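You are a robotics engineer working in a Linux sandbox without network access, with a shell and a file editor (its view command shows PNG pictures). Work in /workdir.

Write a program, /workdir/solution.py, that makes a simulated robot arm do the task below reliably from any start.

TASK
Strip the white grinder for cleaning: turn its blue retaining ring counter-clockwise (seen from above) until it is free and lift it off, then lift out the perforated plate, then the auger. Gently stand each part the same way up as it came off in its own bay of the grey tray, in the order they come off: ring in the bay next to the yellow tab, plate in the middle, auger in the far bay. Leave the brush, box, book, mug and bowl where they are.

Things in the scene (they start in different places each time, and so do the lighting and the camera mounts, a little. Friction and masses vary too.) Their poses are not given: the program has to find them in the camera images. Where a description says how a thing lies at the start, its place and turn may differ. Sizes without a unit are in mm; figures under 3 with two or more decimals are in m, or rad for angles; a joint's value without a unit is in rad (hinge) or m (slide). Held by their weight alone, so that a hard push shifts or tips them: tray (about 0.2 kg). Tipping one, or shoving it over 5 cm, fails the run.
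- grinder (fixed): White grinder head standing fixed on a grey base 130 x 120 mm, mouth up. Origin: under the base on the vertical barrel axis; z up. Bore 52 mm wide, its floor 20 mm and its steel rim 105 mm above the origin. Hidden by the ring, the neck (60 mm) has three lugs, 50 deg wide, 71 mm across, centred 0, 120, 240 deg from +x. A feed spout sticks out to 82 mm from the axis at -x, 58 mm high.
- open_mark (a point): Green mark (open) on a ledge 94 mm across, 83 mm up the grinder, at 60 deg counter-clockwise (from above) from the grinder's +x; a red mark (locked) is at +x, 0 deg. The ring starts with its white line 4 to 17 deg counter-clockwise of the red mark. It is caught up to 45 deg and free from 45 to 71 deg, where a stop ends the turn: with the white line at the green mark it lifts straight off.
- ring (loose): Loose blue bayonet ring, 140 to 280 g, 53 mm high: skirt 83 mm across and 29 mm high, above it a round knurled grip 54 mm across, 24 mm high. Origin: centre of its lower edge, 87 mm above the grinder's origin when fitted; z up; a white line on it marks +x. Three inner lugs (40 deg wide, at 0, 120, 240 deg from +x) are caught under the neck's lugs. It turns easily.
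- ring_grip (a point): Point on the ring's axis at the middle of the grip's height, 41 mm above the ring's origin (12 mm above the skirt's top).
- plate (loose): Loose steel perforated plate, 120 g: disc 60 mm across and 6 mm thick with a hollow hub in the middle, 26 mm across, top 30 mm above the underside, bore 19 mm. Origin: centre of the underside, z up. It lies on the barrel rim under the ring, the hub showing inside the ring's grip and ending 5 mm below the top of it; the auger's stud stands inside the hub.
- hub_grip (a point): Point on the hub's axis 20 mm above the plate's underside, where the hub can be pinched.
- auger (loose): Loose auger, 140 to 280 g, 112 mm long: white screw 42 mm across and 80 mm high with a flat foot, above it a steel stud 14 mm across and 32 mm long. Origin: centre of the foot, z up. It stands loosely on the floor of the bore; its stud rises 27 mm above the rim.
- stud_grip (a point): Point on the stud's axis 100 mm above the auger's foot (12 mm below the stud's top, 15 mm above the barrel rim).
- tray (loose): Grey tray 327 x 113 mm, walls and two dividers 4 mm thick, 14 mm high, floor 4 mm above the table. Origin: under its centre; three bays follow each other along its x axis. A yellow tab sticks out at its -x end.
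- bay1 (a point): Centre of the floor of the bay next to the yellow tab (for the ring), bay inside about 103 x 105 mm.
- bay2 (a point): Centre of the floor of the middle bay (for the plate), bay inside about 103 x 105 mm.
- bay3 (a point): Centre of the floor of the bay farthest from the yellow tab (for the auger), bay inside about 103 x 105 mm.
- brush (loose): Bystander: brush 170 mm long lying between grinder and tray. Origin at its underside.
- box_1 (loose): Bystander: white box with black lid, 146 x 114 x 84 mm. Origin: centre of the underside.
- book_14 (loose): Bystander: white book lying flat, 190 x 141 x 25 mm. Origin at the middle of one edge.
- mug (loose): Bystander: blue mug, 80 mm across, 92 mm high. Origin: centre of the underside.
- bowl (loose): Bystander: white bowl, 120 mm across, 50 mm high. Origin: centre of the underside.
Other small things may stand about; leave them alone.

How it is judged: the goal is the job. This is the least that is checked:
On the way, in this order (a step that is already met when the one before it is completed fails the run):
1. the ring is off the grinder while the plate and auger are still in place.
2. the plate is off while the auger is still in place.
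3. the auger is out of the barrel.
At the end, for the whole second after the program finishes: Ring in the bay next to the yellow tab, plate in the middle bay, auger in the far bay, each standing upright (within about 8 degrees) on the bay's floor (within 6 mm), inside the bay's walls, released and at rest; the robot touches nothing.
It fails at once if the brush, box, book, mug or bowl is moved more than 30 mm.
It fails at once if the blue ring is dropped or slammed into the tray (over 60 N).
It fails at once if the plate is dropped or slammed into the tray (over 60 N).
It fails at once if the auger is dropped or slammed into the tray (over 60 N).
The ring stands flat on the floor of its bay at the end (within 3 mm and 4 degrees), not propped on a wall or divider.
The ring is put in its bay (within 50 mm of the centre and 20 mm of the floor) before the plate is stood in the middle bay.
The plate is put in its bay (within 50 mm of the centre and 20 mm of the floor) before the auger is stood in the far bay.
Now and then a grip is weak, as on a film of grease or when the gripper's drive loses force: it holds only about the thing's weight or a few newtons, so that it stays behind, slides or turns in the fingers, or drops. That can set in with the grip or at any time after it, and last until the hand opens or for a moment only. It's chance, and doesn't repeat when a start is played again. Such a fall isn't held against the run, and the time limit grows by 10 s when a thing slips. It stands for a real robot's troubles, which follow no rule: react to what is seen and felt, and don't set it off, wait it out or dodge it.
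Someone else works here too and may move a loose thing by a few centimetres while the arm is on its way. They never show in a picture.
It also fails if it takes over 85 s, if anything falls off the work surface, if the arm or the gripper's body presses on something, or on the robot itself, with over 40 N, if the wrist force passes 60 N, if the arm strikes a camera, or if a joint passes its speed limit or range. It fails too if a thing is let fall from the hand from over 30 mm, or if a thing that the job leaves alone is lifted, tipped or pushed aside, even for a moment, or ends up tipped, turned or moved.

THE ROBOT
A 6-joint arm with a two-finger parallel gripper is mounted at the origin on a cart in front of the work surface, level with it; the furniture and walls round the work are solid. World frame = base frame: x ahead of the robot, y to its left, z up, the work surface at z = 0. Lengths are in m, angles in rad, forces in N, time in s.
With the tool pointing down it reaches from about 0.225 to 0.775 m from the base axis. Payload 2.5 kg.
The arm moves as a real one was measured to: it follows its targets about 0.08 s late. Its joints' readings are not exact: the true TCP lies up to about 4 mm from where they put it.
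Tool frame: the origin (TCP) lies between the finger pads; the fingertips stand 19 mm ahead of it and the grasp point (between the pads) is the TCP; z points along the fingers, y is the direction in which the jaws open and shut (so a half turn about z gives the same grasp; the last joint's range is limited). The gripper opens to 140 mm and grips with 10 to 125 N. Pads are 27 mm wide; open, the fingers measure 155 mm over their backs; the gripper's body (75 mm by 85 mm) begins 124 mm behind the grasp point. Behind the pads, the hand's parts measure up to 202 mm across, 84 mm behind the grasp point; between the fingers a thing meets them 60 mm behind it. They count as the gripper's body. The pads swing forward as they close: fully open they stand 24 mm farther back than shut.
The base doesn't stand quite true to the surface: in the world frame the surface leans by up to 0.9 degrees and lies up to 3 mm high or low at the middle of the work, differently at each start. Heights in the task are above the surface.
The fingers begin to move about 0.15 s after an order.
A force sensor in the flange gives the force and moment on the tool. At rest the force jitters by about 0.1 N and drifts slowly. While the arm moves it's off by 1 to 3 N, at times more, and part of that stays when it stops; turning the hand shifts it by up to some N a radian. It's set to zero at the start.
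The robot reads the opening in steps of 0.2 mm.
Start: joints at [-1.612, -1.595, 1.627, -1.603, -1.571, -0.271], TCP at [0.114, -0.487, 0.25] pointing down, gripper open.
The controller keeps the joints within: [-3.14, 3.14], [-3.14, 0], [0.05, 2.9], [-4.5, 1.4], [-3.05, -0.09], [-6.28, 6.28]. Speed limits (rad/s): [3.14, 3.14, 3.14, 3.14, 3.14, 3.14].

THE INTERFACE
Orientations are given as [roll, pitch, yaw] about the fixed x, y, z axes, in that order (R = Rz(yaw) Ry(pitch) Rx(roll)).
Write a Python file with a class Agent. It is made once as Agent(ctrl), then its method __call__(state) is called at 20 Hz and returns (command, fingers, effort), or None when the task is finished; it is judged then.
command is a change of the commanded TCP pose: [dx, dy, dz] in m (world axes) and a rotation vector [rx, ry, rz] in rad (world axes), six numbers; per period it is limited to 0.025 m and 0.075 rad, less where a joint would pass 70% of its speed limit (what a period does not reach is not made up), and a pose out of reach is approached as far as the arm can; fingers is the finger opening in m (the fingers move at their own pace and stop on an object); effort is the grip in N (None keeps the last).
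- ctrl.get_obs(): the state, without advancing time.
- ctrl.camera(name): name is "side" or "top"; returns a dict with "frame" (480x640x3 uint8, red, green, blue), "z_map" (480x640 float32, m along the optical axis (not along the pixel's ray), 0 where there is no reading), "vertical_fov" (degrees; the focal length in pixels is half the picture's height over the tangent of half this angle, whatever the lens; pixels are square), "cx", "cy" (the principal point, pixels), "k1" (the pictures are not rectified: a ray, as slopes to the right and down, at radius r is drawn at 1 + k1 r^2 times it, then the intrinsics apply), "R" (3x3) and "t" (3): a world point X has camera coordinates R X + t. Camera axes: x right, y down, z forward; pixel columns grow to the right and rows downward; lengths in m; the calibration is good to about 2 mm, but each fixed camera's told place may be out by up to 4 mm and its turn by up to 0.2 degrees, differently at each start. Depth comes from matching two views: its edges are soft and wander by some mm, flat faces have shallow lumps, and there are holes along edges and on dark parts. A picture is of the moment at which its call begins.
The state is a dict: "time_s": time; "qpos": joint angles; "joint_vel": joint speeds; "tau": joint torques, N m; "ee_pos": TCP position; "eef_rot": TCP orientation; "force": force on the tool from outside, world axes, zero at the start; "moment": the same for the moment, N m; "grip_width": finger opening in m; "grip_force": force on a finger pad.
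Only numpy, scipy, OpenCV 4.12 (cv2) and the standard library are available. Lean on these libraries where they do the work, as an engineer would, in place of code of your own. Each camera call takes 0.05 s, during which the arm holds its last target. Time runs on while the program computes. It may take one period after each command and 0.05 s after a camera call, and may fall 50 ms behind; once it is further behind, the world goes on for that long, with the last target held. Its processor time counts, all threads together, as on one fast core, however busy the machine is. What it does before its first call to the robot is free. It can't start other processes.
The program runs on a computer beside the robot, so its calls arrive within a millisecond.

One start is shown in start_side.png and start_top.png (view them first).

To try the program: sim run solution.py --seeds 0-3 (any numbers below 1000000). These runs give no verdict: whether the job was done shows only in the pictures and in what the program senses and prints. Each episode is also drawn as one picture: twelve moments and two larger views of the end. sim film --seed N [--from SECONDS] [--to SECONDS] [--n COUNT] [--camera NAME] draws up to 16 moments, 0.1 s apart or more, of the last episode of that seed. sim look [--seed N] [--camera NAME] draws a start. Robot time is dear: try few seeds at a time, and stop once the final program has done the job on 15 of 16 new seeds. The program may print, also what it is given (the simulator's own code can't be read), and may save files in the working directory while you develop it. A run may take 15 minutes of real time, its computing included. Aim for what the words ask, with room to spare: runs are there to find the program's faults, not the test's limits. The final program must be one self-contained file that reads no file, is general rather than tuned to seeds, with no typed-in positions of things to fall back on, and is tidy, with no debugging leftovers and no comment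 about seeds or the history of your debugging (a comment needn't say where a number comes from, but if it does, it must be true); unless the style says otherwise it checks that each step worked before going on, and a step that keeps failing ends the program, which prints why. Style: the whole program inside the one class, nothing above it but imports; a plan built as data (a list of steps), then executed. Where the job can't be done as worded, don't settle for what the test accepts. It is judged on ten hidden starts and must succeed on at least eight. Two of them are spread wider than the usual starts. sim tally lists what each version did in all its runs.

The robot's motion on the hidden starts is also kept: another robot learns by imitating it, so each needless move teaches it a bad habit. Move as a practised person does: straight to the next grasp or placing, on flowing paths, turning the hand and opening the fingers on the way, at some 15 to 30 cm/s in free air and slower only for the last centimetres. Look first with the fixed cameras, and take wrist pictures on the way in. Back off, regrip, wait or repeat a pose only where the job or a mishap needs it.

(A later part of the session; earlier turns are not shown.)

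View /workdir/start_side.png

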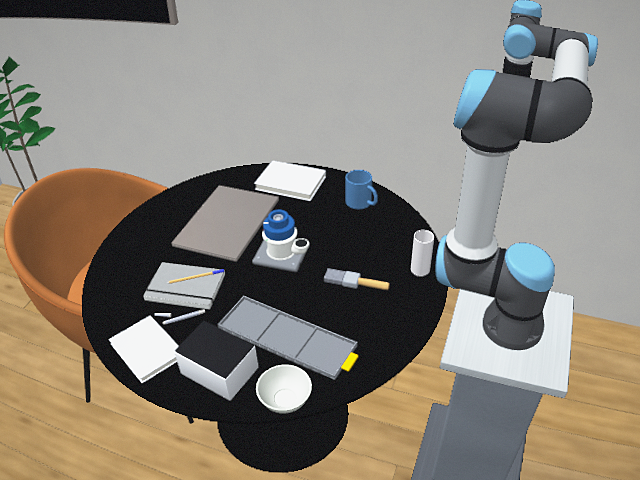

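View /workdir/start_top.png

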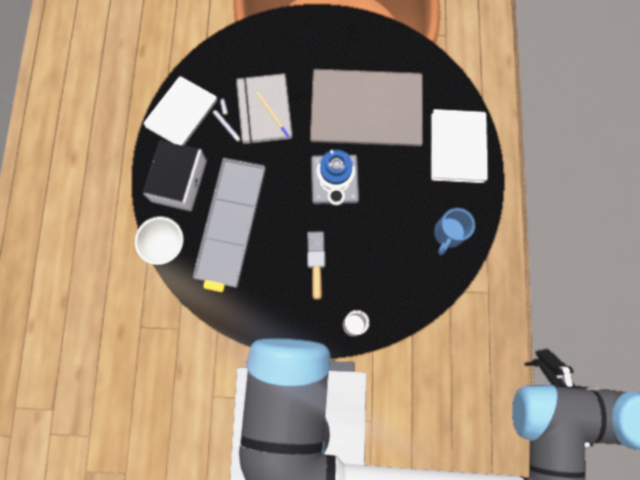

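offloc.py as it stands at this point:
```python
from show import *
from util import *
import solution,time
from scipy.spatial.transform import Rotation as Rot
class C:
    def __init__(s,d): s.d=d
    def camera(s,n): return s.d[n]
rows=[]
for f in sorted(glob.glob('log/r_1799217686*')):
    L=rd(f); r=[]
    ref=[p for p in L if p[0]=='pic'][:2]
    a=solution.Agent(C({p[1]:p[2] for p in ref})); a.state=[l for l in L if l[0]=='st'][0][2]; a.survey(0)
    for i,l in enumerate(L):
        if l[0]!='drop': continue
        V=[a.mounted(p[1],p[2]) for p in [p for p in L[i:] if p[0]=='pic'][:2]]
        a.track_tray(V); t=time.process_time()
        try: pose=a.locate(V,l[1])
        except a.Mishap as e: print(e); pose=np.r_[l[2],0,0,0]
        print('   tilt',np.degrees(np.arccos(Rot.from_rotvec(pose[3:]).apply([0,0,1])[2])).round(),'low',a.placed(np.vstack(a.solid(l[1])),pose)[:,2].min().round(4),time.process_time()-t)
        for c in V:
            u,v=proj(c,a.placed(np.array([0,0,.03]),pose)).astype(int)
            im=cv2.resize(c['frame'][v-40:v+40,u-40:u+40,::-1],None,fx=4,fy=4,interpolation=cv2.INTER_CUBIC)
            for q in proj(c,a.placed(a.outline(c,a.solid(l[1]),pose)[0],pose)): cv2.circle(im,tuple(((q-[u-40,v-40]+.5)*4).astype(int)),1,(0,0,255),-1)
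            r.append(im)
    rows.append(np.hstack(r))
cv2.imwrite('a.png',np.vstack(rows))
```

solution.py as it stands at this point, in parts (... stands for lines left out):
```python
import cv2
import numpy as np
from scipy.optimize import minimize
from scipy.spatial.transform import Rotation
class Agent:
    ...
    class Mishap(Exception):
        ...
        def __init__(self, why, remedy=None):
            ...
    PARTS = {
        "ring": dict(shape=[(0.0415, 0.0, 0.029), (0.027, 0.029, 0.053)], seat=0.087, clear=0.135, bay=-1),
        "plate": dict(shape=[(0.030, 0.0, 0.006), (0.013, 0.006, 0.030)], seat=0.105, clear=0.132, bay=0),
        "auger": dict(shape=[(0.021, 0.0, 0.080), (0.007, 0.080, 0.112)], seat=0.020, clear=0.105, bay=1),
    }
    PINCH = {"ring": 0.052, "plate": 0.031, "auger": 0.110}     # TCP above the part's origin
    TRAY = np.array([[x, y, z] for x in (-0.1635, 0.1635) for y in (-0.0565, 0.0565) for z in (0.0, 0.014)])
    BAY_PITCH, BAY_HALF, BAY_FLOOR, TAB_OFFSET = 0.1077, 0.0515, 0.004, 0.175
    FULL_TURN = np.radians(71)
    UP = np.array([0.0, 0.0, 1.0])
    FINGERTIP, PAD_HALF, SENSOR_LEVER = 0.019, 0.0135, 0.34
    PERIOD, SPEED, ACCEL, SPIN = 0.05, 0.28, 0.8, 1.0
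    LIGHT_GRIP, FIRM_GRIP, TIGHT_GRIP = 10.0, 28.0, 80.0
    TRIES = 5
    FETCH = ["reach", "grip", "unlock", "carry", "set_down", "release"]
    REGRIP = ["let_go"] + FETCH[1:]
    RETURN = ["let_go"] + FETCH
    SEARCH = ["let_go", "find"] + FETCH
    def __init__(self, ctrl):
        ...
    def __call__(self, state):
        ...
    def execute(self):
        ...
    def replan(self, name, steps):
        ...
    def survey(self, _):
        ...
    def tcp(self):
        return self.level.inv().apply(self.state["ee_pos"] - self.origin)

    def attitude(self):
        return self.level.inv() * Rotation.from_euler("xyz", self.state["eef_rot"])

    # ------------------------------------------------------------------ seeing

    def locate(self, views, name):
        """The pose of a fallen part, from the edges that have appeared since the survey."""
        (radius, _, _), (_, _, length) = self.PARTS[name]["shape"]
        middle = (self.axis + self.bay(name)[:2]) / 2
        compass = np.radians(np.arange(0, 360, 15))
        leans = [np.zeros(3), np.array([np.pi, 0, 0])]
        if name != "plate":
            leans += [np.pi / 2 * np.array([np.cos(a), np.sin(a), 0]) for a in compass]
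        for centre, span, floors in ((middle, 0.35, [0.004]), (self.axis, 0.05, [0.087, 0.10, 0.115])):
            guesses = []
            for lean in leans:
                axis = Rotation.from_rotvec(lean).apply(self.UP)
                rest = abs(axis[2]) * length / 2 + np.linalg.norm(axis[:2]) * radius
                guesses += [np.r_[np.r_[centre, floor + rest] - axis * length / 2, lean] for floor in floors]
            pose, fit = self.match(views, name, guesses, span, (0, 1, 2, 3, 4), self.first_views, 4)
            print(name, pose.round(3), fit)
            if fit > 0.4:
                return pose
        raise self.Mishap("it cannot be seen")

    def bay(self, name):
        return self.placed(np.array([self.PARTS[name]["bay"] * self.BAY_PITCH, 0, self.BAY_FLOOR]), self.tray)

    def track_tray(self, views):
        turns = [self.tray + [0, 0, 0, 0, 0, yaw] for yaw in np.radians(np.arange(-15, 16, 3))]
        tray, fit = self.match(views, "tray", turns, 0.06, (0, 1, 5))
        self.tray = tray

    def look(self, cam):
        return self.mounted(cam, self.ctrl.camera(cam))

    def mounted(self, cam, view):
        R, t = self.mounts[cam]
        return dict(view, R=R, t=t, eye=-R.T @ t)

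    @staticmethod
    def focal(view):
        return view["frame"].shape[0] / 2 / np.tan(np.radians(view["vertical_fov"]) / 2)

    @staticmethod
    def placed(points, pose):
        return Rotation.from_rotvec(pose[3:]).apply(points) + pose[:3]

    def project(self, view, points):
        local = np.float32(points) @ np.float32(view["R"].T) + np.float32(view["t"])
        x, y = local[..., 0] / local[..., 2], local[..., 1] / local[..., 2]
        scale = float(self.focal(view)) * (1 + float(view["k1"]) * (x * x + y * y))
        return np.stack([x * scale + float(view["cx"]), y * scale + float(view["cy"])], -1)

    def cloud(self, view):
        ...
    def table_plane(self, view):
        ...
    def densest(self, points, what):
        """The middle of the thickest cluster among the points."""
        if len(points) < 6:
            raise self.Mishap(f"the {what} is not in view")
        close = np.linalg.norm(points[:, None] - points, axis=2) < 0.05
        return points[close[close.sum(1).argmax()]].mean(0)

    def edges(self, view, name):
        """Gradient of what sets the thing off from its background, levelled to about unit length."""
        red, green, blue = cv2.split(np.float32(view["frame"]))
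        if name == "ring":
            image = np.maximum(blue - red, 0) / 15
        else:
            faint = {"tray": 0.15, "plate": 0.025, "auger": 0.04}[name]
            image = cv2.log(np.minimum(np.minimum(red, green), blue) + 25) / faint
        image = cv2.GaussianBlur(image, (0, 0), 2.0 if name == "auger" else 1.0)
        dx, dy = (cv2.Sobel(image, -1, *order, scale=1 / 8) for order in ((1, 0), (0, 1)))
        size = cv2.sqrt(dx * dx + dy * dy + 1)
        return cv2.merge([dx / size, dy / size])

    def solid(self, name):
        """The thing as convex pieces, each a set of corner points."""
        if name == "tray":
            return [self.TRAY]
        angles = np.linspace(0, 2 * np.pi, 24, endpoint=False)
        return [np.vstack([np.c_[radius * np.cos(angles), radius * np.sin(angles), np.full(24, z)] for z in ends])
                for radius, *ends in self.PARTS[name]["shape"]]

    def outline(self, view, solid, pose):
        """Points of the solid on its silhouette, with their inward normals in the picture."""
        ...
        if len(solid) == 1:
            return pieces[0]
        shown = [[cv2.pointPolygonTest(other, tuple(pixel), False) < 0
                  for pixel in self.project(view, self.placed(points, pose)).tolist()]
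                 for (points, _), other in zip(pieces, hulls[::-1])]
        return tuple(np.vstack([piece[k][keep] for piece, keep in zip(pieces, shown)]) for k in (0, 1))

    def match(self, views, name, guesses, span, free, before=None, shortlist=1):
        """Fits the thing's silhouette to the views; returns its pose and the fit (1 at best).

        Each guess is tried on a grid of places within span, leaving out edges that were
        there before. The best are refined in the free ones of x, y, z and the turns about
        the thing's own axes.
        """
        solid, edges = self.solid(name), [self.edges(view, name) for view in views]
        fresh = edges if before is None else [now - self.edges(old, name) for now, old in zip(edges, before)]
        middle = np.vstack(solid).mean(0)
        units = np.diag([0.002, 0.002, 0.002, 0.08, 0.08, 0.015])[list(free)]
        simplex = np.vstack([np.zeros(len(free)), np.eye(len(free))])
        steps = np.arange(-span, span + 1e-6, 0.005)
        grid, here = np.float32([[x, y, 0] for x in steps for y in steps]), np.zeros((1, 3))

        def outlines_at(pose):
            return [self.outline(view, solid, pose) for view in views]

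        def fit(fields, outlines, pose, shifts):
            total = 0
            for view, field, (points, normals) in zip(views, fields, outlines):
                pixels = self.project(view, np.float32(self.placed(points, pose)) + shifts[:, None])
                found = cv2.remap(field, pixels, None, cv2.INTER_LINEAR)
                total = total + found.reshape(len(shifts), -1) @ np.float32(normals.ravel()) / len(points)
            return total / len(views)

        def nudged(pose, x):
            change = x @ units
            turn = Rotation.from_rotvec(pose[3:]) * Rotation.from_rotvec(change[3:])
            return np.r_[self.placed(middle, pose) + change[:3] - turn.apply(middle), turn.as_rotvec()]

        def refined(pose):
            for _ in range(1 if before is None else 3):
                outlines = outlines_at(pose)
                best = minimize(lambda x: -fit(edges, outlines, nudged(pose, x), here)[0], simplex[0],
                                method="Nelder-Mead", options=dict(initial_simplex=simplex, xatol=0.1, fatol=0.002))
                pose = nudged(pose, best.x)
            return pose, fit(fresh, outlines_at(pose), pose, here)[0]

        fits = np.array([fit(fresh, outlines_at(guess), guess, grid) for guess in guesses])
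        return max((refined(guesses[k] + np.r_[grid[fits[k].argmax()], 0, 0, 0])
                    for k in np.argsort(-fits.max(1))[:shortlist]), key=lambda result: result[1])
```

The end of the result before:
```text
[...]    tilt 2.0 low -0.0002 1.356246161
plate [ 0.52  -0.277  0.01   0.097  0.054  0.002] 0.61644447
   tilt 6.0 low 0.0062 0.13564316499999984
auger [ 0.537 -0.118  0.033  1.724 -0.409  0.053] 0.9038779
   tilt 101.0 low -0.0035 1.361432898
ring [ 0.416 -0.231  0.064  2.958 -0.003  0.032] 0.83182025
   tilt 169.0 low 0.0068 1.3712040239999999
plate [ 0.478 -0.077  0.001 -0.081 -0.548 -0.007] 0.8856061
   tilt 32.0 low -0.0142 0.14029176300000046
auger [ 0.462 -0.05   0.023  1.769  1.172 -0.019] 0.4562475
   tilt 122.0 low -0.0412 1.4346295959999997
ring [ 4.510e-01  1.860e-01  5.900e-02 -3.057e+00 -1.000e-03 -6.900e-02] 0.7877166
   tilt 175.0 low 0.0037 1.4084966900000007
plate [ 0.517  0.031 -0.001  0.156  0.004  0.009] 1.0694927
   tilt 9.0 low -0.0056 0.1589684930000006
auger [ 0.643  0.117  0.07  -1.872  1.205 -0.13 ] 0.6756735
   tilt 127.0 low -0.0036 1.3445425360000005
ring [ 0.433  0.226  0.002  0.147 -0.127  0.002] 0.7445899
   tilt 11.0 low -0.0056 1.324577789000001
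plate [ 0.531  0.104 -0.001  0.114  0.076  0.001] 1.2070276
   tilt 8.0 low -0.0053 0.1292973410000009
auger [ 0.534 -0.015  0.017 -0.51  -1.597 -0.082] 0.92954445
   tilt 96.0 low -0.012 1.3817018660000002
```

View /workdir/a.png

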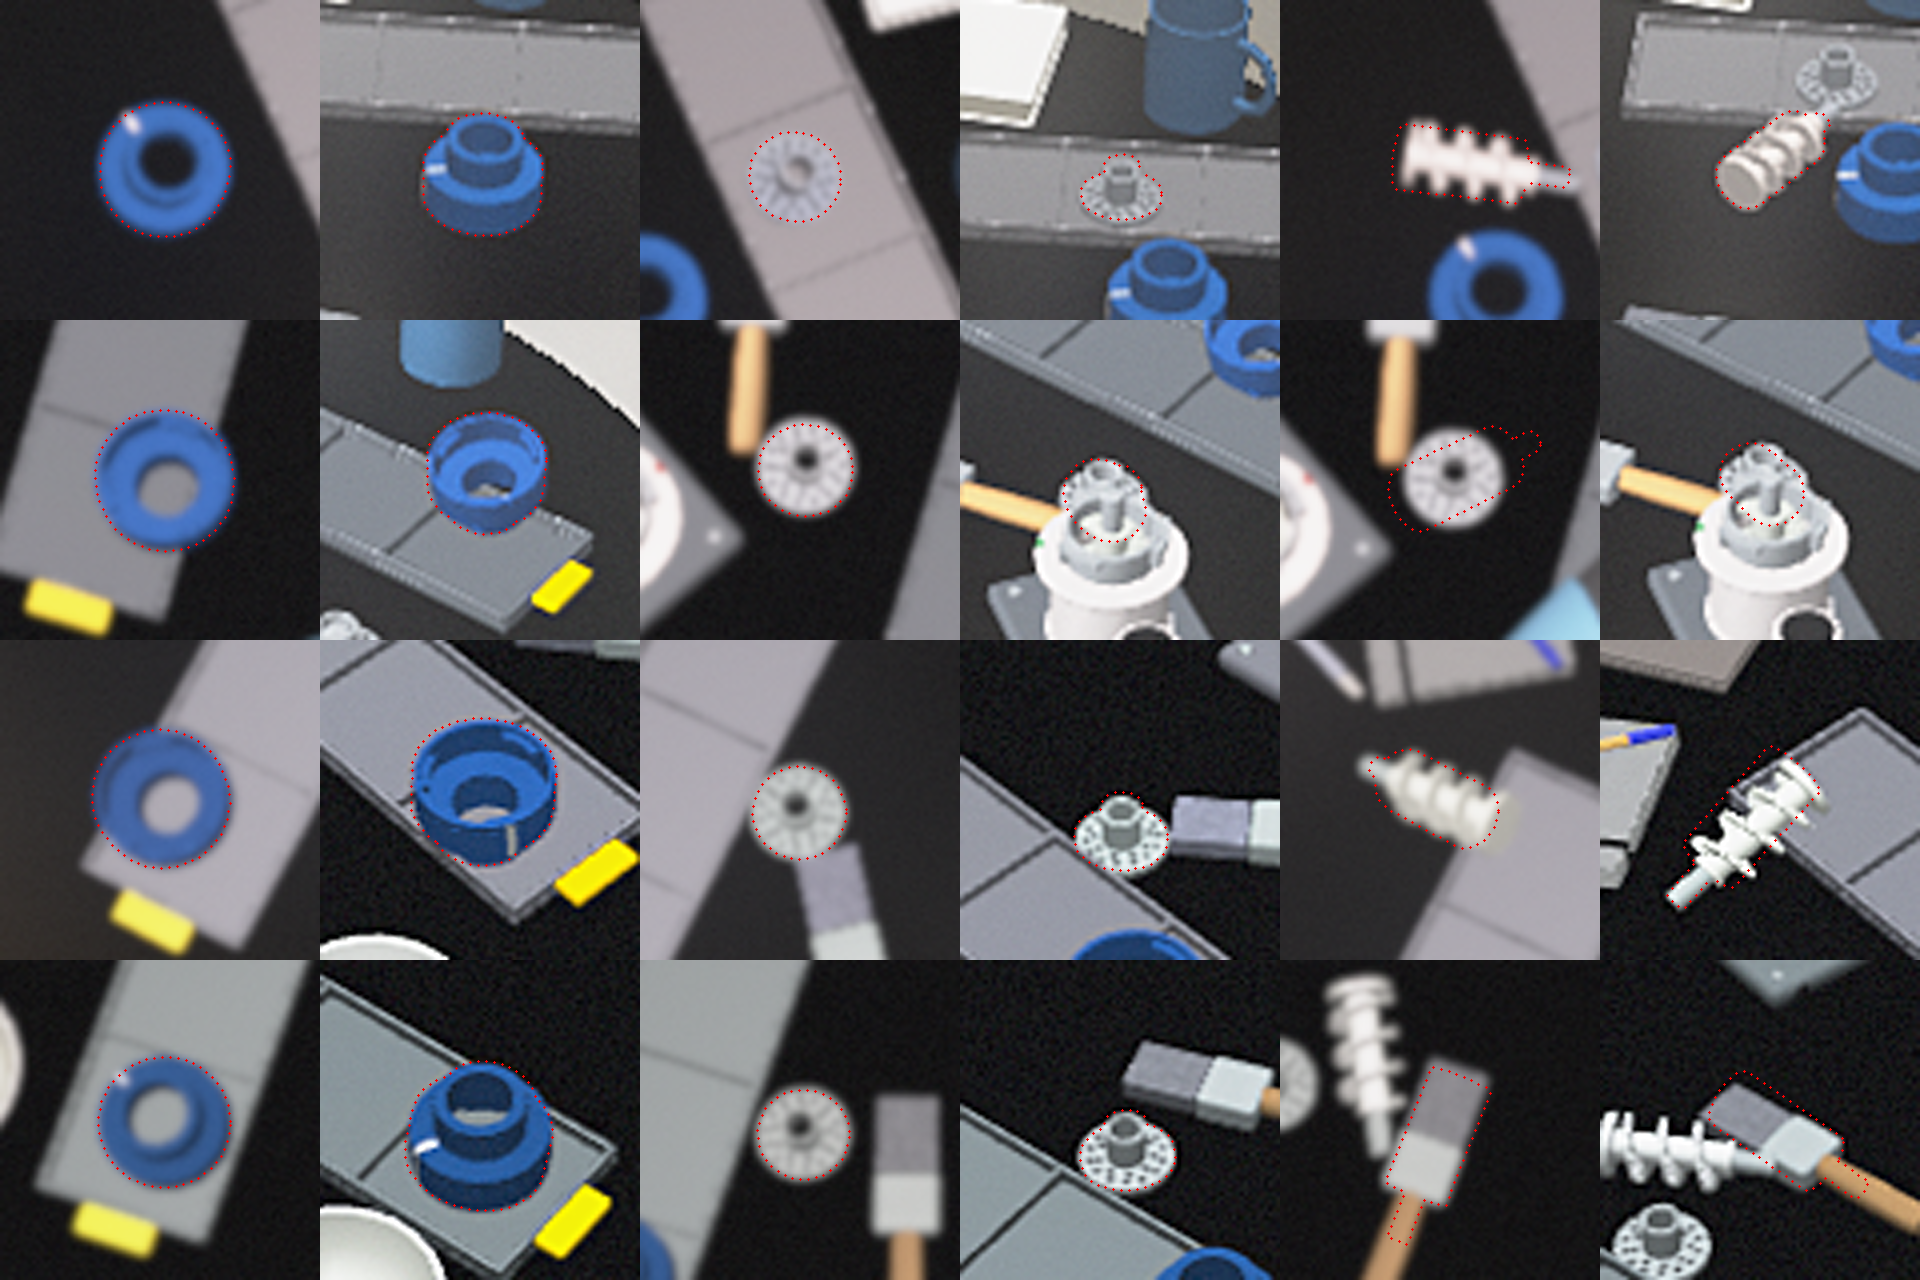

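```bash
cd /workdir; python3 - <<'E'
s=open('solution.py').read()
a=s.index('    def edges(self'); b=s.index('    def solid(self')
s=s[:a]+'''    def edges(self, view, name):
        """Gradient of what sets the thing off from its background, about 1 long on a clear edge."""
        red, green, blue = cv2.split(np.float32(view["frame"]))
        grey = np.minimum(np.minimum(red, green), blue)
        if name == "ring":
            image = np.maximum(blue - red, 0) / 12
        elif name == "tray":
            image = cv2.log(grey + 25) / 0.12
        elif name == "plate":
            image = grey / 4
        else:
            image = (grey / 255) ** 3 / 0.03
        image = cv2.GaussianBlur(image, (0, 0), 2.0 if name == "auger" else 1.0)
        dx, dy = (cv2.Sobel(image, -1, *order, scale=1 / 8) for order in ((1, 0), (0, 1)))
        size = cv2.sqrt(cv2.dilate(dx * dx + dy * dy, np.ones((3, 3))) + 1)
        return cv2.merge([dx / size, dy / size])

'''+s[b:]
s=s.replace('''            for _ in range(1 if before is None else 3):
                outlines = outlines_at(pose)
                best = minimize(lambda x: -fit(edges, outlines, nudged(pose, x), here)[0], simplex[0],
                                method="Nelder-Mead", options=dict(initial_simplex=simplex, xatol=0.1, fatol=0.002))
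                pose = nudged(pose, best.x)
            return pose, fit(fresh, outlines_at(pose), pose, here)[0]
''','''            guessed = Rotation.from_rotvec(pose[3:]).apply(self.UP)[2], self.placed(corners, pose)[:, 2].min()

            def misfit(x):
                trial = nudged(pose, x)
                tilt = np.arccos(np.clip(Rotation.from_rotvec(trial[3:]).apply(self.UP)[2], -1, 1)) - np.arccos(guessed[0])
                gap = self.placed(corners, trial)[:, 2].min() - guessed[1]
                return 0.15 * abs(tilt) + 2.0 * abs(gap) + 20 * max(-gap - 0.004, 0) - fit(edges, outlines, trial, here)[0]

            for _ in range(1 if before is None else 3):
                outlines = outlines_at(pose)
                best = minimize(misfit, simplex[0], method="Nelder-Mead",
                                options=dict(initial_simplex=simplex, xatol=0.1, fatol=0.002))
                pose = nudged(pose, best.x)
            return pose, min(-best.fun, fit(fresh, outlines_at(pose), pose, here)[0])
''').replace("        middle = np.vstack(solid).mean(0)\n","        corners = np.vstack(solid)\n        middle = corners.mean(0)\n")
s=s.replace('''        angles = np.linspace(0, 2 * np.pi, 24, endpoint=False)
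''','''        angles = np.linspace(0, 2 * np.pi, 24, endpoint=False)
''')
open('solution.py','w').write(s)
E
OMP_NUM_THREADS=1 python3 offloc.py
```

View /workdir/a.png

```text
ring [ 0.449 -0.165  0.002 -0.001 -0.     0.   ] 0.8361347024974277
   tilt 0.0 low 0.0019 1.341939975
plate [ 0.52  -0.277  0.009  0.065  0.032  0.   ] 0.60926104
   tilt 4.0 low 0.0071 0.1268735630000002
auger [ 0.541 -0.122  0.025  1.511 -0.432 -0.026] 0.616604636238768
   tilt 90.0 low 0.004 1.3549108520000002
ring [ 0.402 -0.222  0.055  1.005  1.59  -0.069] 0.7200044031597813
   tilt 108.0 low 0.0069 1.4030906010000002
plate [ 0.478 -0.076  0.001  0.     0.     0.   ] 0.6809944759426534
   tilt 0.0 low 0.0012 0.15442475600000005
auger [ 0.458  0.026  0.002 -0.107  0.008 -0.   ] 0.43076104
   tilt 6.0 low 0.0 1.4758219500000003
ring [ 0.451  0.186  0.059 -3.093 -0.    -0.067] 0.78038436
   tilt 176.0 low 0.0044 1.3452732330000003
plate [ 0.516  0.031  0.001  0.019 -0.01  -0.   ] 0.7825320052071587
   tilt 1.0 low 0.0 0.13855139900000069
auger [ 0.648  0.096  0.036 -1.524  0.812  0.062] 0.53322124
   tilt 99.0 low 0.0027 1.3743505200000001
ring [ 0.431  0.224  0.003  0.014 -0.019 -0.   ] 0.7037205
   tilt 1.0 low 0.002 1.4039333690000007
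plate [ 0.532  0.104  0.     0.     0.    -0.   ] 0.8925915173866559
   tilt 0.0 low 0.0002 0.14534413499999843
auger [ 0.512  0.103  0.116 -3.138  0.    -0.004] 0.44461728286974145
   tilt 180.0 low 0.004 1.3897793600000004
/workdir/solution.py:299: RuntimeWarning: invalid value encountered in arccos
  tilt = np.arccos(np.clip(Rotation.from_rotvec(trial[3:]).apply(self.UP)[2], -1, 1)) - np.arccos(guessed[0])
```

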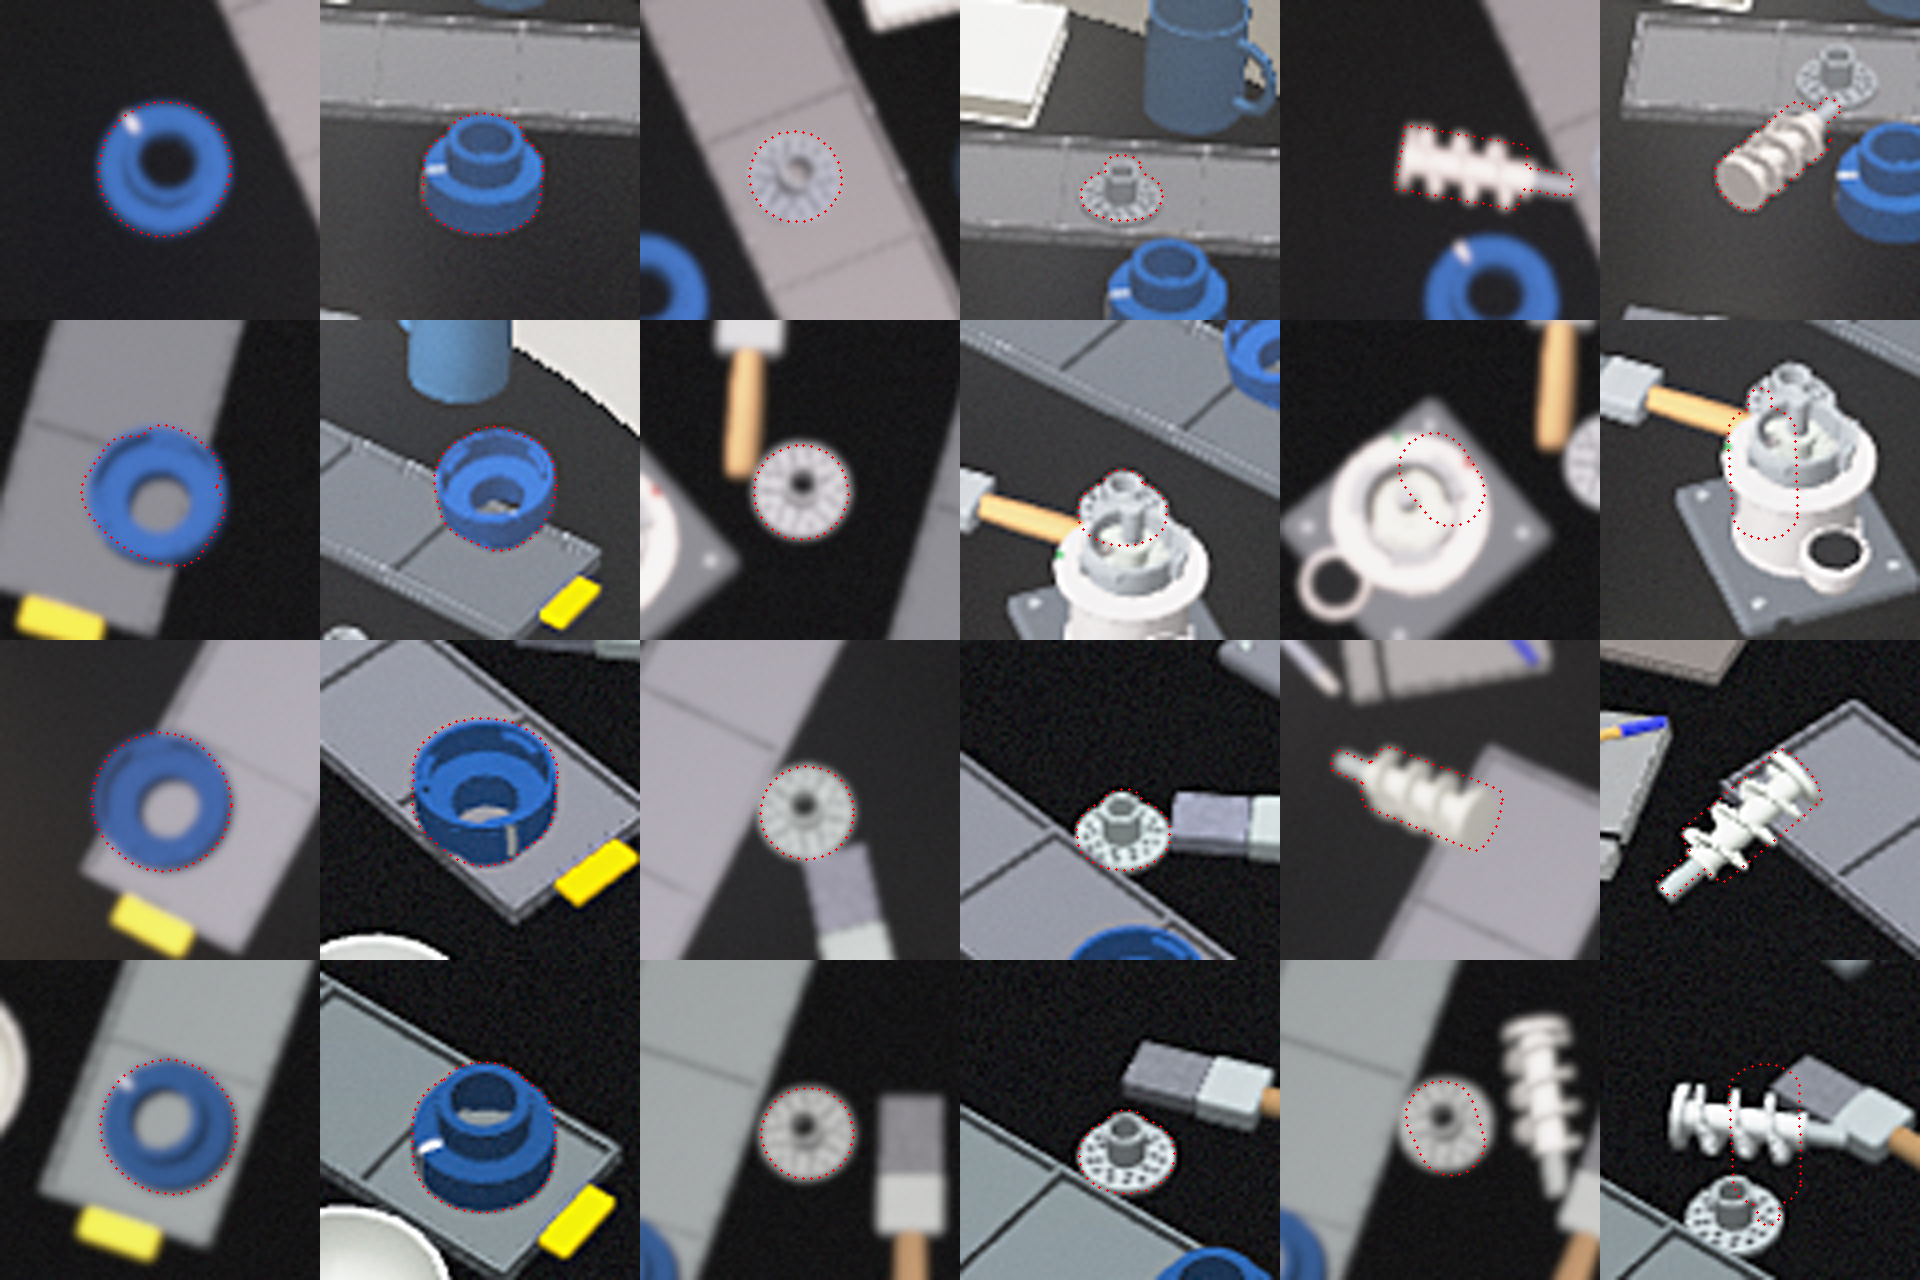

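```bash
cd /workdir; python3 - <<'E'
s=open('solution.py').read()
s=s.replace('''        angles = np.linspace(0, 2 * np.pi, 24, endpoint=False)
''','''        angles = np.linspace(0, 2 * np.pi, 24, endpoint=False)
        body, handle = self.PARTS[name]["shape"]
        if name == "auger":     # blurred, the screw shows an edge between its core and its flights
            body = (0.7 * body[0], *body[1:])
''').replace('''for radius, *ends in self.PARTS[name]["shape"]]''','''for radius, *ends in (body, handle)]''')
s=s.replace('''guessed = Rotation.from_rotvec(pose[3:]).apply(self.UP)[2], self''','''guessed = self.tilt(pose), self''').replace('''np.arccos(np.clip(Rotation.from_rotvec(trial[3:]).apply(self.UP)[2], -1, 1)) - np.arccos(guessed[0])''','self.tilt(trial) - guessed[0]')
s=s.replace('''    def project(self''','''    @staticmethod
    def tilt(pose):
        return np.arccos(np.clip(Rotation.from_rotvec(pose[3:]).as_matrix()[2, 2], -1, 1))

    def project(self''')
s=s.replace('''        leans = [np.zeros(3), np.array([np.pi, 0, 0])]
''','''        leans = [np.zeros(3)] + [np.array([np.pi, 0, 0])] * (name != "auger")
''').replace('if fit > 0.4:','if fit > 0.5:')
open('solution.py','w').write(s)
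E
OMP_NUM_THREADS=1 python3 offloc.py
```

View /workdir/a.png

```text
ring [ 0.449 -0.165  0.002 -0.001 -0.     0.   ] 0.8361347024974277
   tilt 0.0 low 0.0019 1.4196525039999999
plate [ 0.52  -0.277  0.009  0.065  0.032  0.   ] 0.60926104
   tilt 4.0 low 0.0071 0.13373311200000026
auger [ 0.545 -0.124  0.025  1.427 -0.66   0.142] 0.6870037457734107
   tilt 90.0 low 0.0103 1.26989581
ring [ 0.402 -0.222  0.055  1.005  1.59  -0.069] 0.7200044031597813
   tilt 108.0 low 0.0069 1.3982927710000004
plate [ 0.478 -0.076  0.001  0.     0.     0.   ] 0.6809944759426534
   tilt 0.0 low 0.0012 0.1465091040000006
auger [ 0.468  0.017  0.008 -0.232 -0.084 -0.007] 0.2999034468983401
auger [ 0.381  0.068  0.119 -0.236  1.554 -0.175] 0.28039444430192273
it cannot be seen
   tilt 0.0 low 0.151 1.5038626930000003
ring [ 0.451  0.187  0.059 -3.119 -0.    -0.02 ] 0.7827705
   tilt 179.0 low 0.0054 1.3990739109999994
plate [ 0.517  0.032  0.001  0.021 -0.009 -0.   ] 0.7837459086218468
   tilt 1.0 low 0.0002 0.13364253899999845
auger [ 0.64   0.113  0.066 -1.749  1.094 -0.076] 0.6856581077689561
   tilt 118.0 low 0.007 1.3242866409999987
ring [ 0.431  0.224  0.003  0.014 -0.019 -0.   ] 0.7037205
   tilt 1.0 low 0.002 1.4535637139999995
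plate [ 0.532  0.104  0.     0.     0.    -0.   ] 0.8925915173866559
   tilt 0.0 low 0.0002 0.1483608719999996
auger [ 0.472  0.006  0.005 -0.028 -0.036 -0.   ] 0.4867444808634719
auger [ 0.593 -0.237  0.121 -1.526 -0.342 -0.065] 0.2988843436795856
it cannot be seen
   tilt 0.0 low 0.2301 1.537844676999999
```

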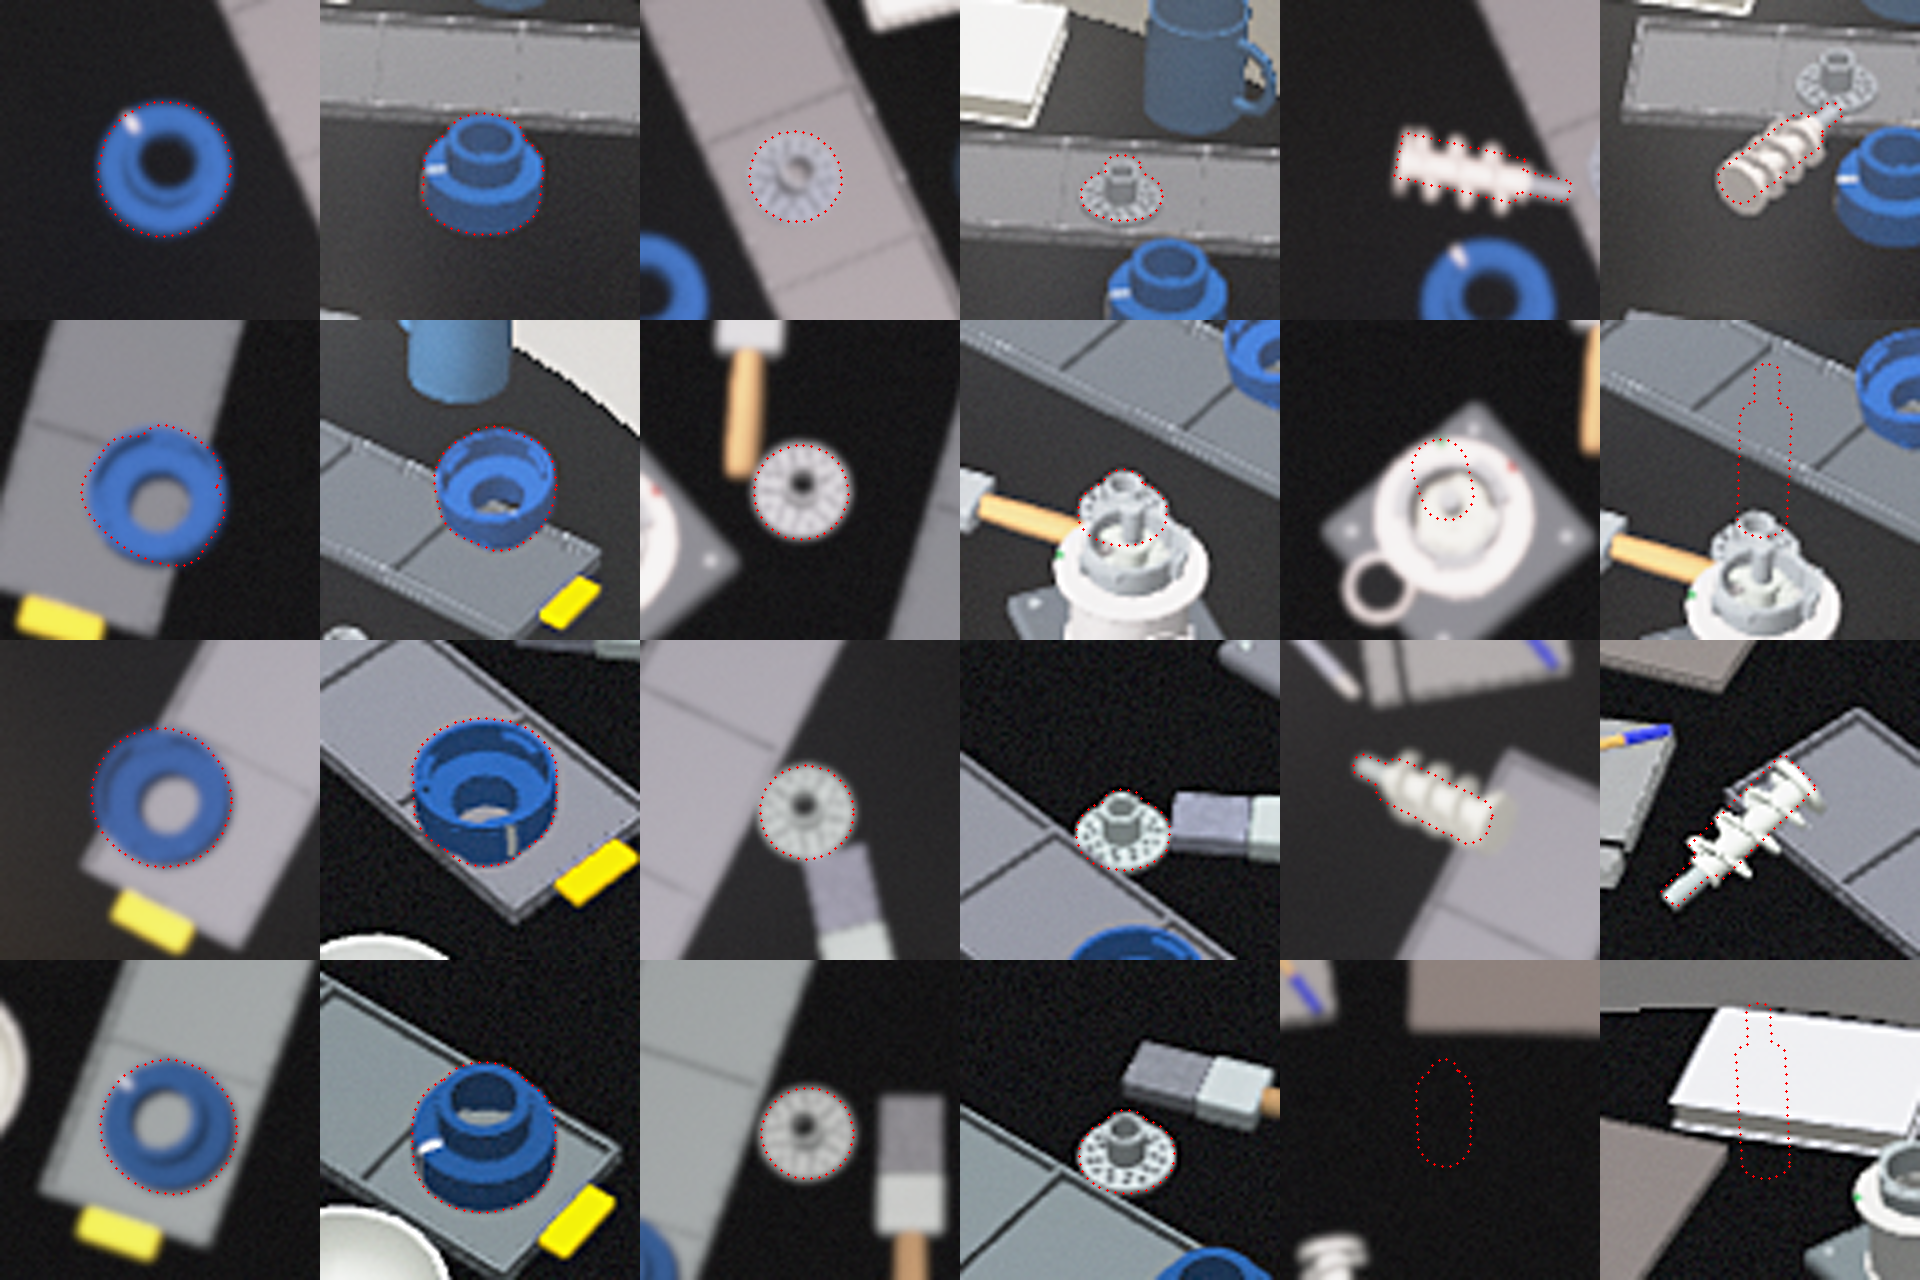

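```bash
cd /workdir; python3 - <<'E'
s=open('solution.py').read()
a=s.index('    def match(self')
s=s[:a]+'''    def match(self, views, name, guesses, span, free, shortlist=1):
        """Fits the thing's silhouette to the views; returns its pose and the fit (1 at best).

        Each guess is tried on a grid of places within span. The best are refined in the free
        ones of x, y, z and the turns about the thing's own axes, keeping near the guessed
        tilt and resting height.
        """
        solid, fields = self.solid(name), [self.edges(view, name) for view in views]
        corners = np.vstack(solid)
        middle = corners.mean(0)
        units = np.diag([0.002, 0.002, 0.002, 0.08, 0.08, 0.015])[list(free)]
        simplex = np.vstack([np.zeros(len(free)), np.eye(len(free))])
        steps = np.arange(-span, span + 1e-6, 0.005)
        grid = np.float32(np.stack(np.meshgrid(steps, steps, 0), -1).reshape(-1, 3))

        def outlines_at(pose):
            return [self.outline(view, solid, pose) for view in views]

        def fit(outlines, pose, shifts):
            total = 0
            for view, field, (points, normals) in zip(views, fields, outlines):
                pixels = self.project(view, np.float32(self.placed(points, pose)) + shifts[:, None])
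                found = cv2.remap(field, pixels, None, cv2.INTER_LINEAR)
                total = total + found.reshape(len(shifts), -1) @ np.float32(normals.ravel()) / len(points)
            return total / len(views)

        def nudged(pose, x):
            change = x @ units
            turn = Rotation.from_rotvec(pose[3:]) * Rotation.from_rotvec(change[3:])
            return np.r_[self.placed(middle, pose) + change[:3] - turn.apply(middle), turn.as_rotvec()]

        def misfit(x, pose, outlines, guess):
            trial = nudged(pose, x)
            cost = -fit(outlines, trial, np.zeros((1, 3)))[0]
            if 2 in free:
                gap = self.placed(corners, trial)[:, 2].min() - self.placed(corners, guess)[:, 2].min()
                cost += 0.15 * abs(self.tilt(trial) - self.tilt(guess)) + 2 * abs(gap) + 20 * max(-gap - 0.004, 0)
            return cost

        fits = np.array([fit(outlines_at(guess), guess, grid) for guess in guesses])
        results = []
        for k in np.argsort(-fits.max(1))[:shortlist]:
            pose = guesses[k] + np.r_[grid[fits[k].argmax()], 0, 0, 0]
            for _ in range(3 if 2 in free else 1):
                best = minimize(misfit, simplex[0], (pose, outlines_at(pose), guesses[k]), "Nelder-Mead",
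                                options=dict(initial_simplex=simplex, xatol=0.1, fatol=0.002))
                pose = nudged(pose, best.x)
            results.append((pose, -best.fun))
        return max(results, key=lambda result: result[1])
'''
s=s.replace('''        return cv2.merge([dx / size, dy / size])''','''        scale = view.get("changed", 1) / size
        return cv2.merge([dx * scale, dy * scale])''')
a=s.index('    def locate(self'); b=s.index('    def bay(self')
s=s[:a]+'''    def locate(self, views, name):
        """The pose of a fallen part, sought on the table and then on the grinder; None if unseen."""
        views = [dict(view, changed=self.changed(view, first)) for view, first in zip(views, self.first_views)]
        (radius, _, _), (_, _, length) = self.PARTS[name]["shape"]
        upright, inverted = [np.zeros(3)], [np.array([np.pi, 0, 0])]
        lying = [np.pi / 2 * np.array([np.cos(a), np.sin(a), 0]) for a in np.radians(np.arange(0, 360, 15))]
        postures = {"ring": (upright, inverted, lying), "plate": (upright, inverted), "auger": (upright, lying)}

        def resting(lean, spot):
            axis = Rotation.from_rotvec(lean).apply(self.UP)
            rise = abs(axis[2]) * length / 2 + np.linalg.norm(axis[:2]) * radius
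            return np.r_[spot + rise * self.UP - axis * length / 2, lean]

        for centre, span, floors in (((self.axis + self.bay(name)[:2]) / 2, 0.32, [0.004]),
                                     (self.axis, 0.05, [0.087, 0.10, 0.115])):
            results = [self.match(views, name, [resting(lean, np.r_[centre, floor]) for lean in leans
                                                for floor in floors], span, (0, 1, 2, 3, 4), 2)
                       for leans in postures[name]]
            pose, fit = max(results, key=lambda result: result[1])
            print(name, pose.round(3), [round(float(r[1]), 2) for r in results])
            if fit > 0.45:
                return pose
        return None

    @staticmethod
    def changed(view, first):
        """1 near pixels that differ from the first view, exposure aside, and 0 elsewhere."""
        now, then = (cv2.GaussianBlur(np.float32(v["frame"]), (0, 0), 1.0) for v in (view, first))
        gain = np.median(now[::8, ::8] / (then[::8, ::8] + 1e-3))
        return cv2.dilate(np.float32(abs(now - gain * then).max(2) > 14), np.ones((9, 9)))

'''+s[b:]
open('solution.py','w').write(s)
s=open('offloc.py').read()
s=s.replace('''        try: pose=a.locate(V,l[1])
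        except a.Mishap as e: print(e); pose=np.r_[l[2],0,0,0]
''','''        pose=a.locate(V,l[1])
        if pose is None: pose=np.r_[l[2],0,0,0]
''')
open('offloc.py','w').write(s)
E
OMP_NUM_THREADS=1 python3 offloc.py
```

View /workdir/a.png

```text
ring [ 0.449 -0.165  0.002 -0.001 -0.     0.   ] [0.84, 0.56, 0.41]
   tilt 0.0 low 0.0019 1.39995533
plate [ 0.519 -0.277  0.01   0.062  0.028  0.   ] [0.65, 0.51]
   tilt 4.0 low 0.0075 0.1696490650000002
auger [ 0.545 -0.124  0.025  1.427 -0.66   0.142] [0.44, 0.69]
   tilt 90.0 low 0.0103 1.1969209309999997
ring [ 0.417 -0.231  0.065  2.977 -0.005 -0.007] [0.7, 0.77, 0.67]
   tilt 171.0 low 0.0078 1.4127452159999998
plate [ 0.478 -0.076  0.001  0.     0.     0.   ] [0.68, 0.49]
   tilt 0.0 low 0.0012 0.17614796500000018
auger [ 0.645 -0.041  0.021 -0.025 -1.571 -0.025] [0.45, 0.48]
   tilt 90.0 low 0.0063 1.2214167090000005
ring [ 0.451  0.187  0.059 -3.119 -0.    -0.02 ] [0.51, 0.8, 0.61]
   tilt 179.0 low 0.0054 1.3917234140000003
plate [ 0.517  0.032  0.001  0.021 -0.009 -0.   ] [0.78, 0.39]
   tilt 1.0 low 0.0002 0.18617274199999923
auger [ 0.64   0.113  0.066 -1.749  1.094 -0.076] [0.48, 0.69]
   tilt 118.0 low 0.007 1.2337838970000004
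ring [ 0.431  0.224  0.003  0.014 -0.019 -0.   ] [0.71, 0.52, 0.38]
   tilt 1.0 low 0.002 1.3007013800000014
plate [ 0.532  0.104  0.     0.     0.    -0.   ] [0.89, 0.46]
   tilt 0.0 low 0.0002 0.1783812660000006
auger [ 0.596  0.056  0.025  0.138 -1.566  0.138] [0.49, 0.67]
   tilt 90.0 low 0.0102 1.132042479999999
```

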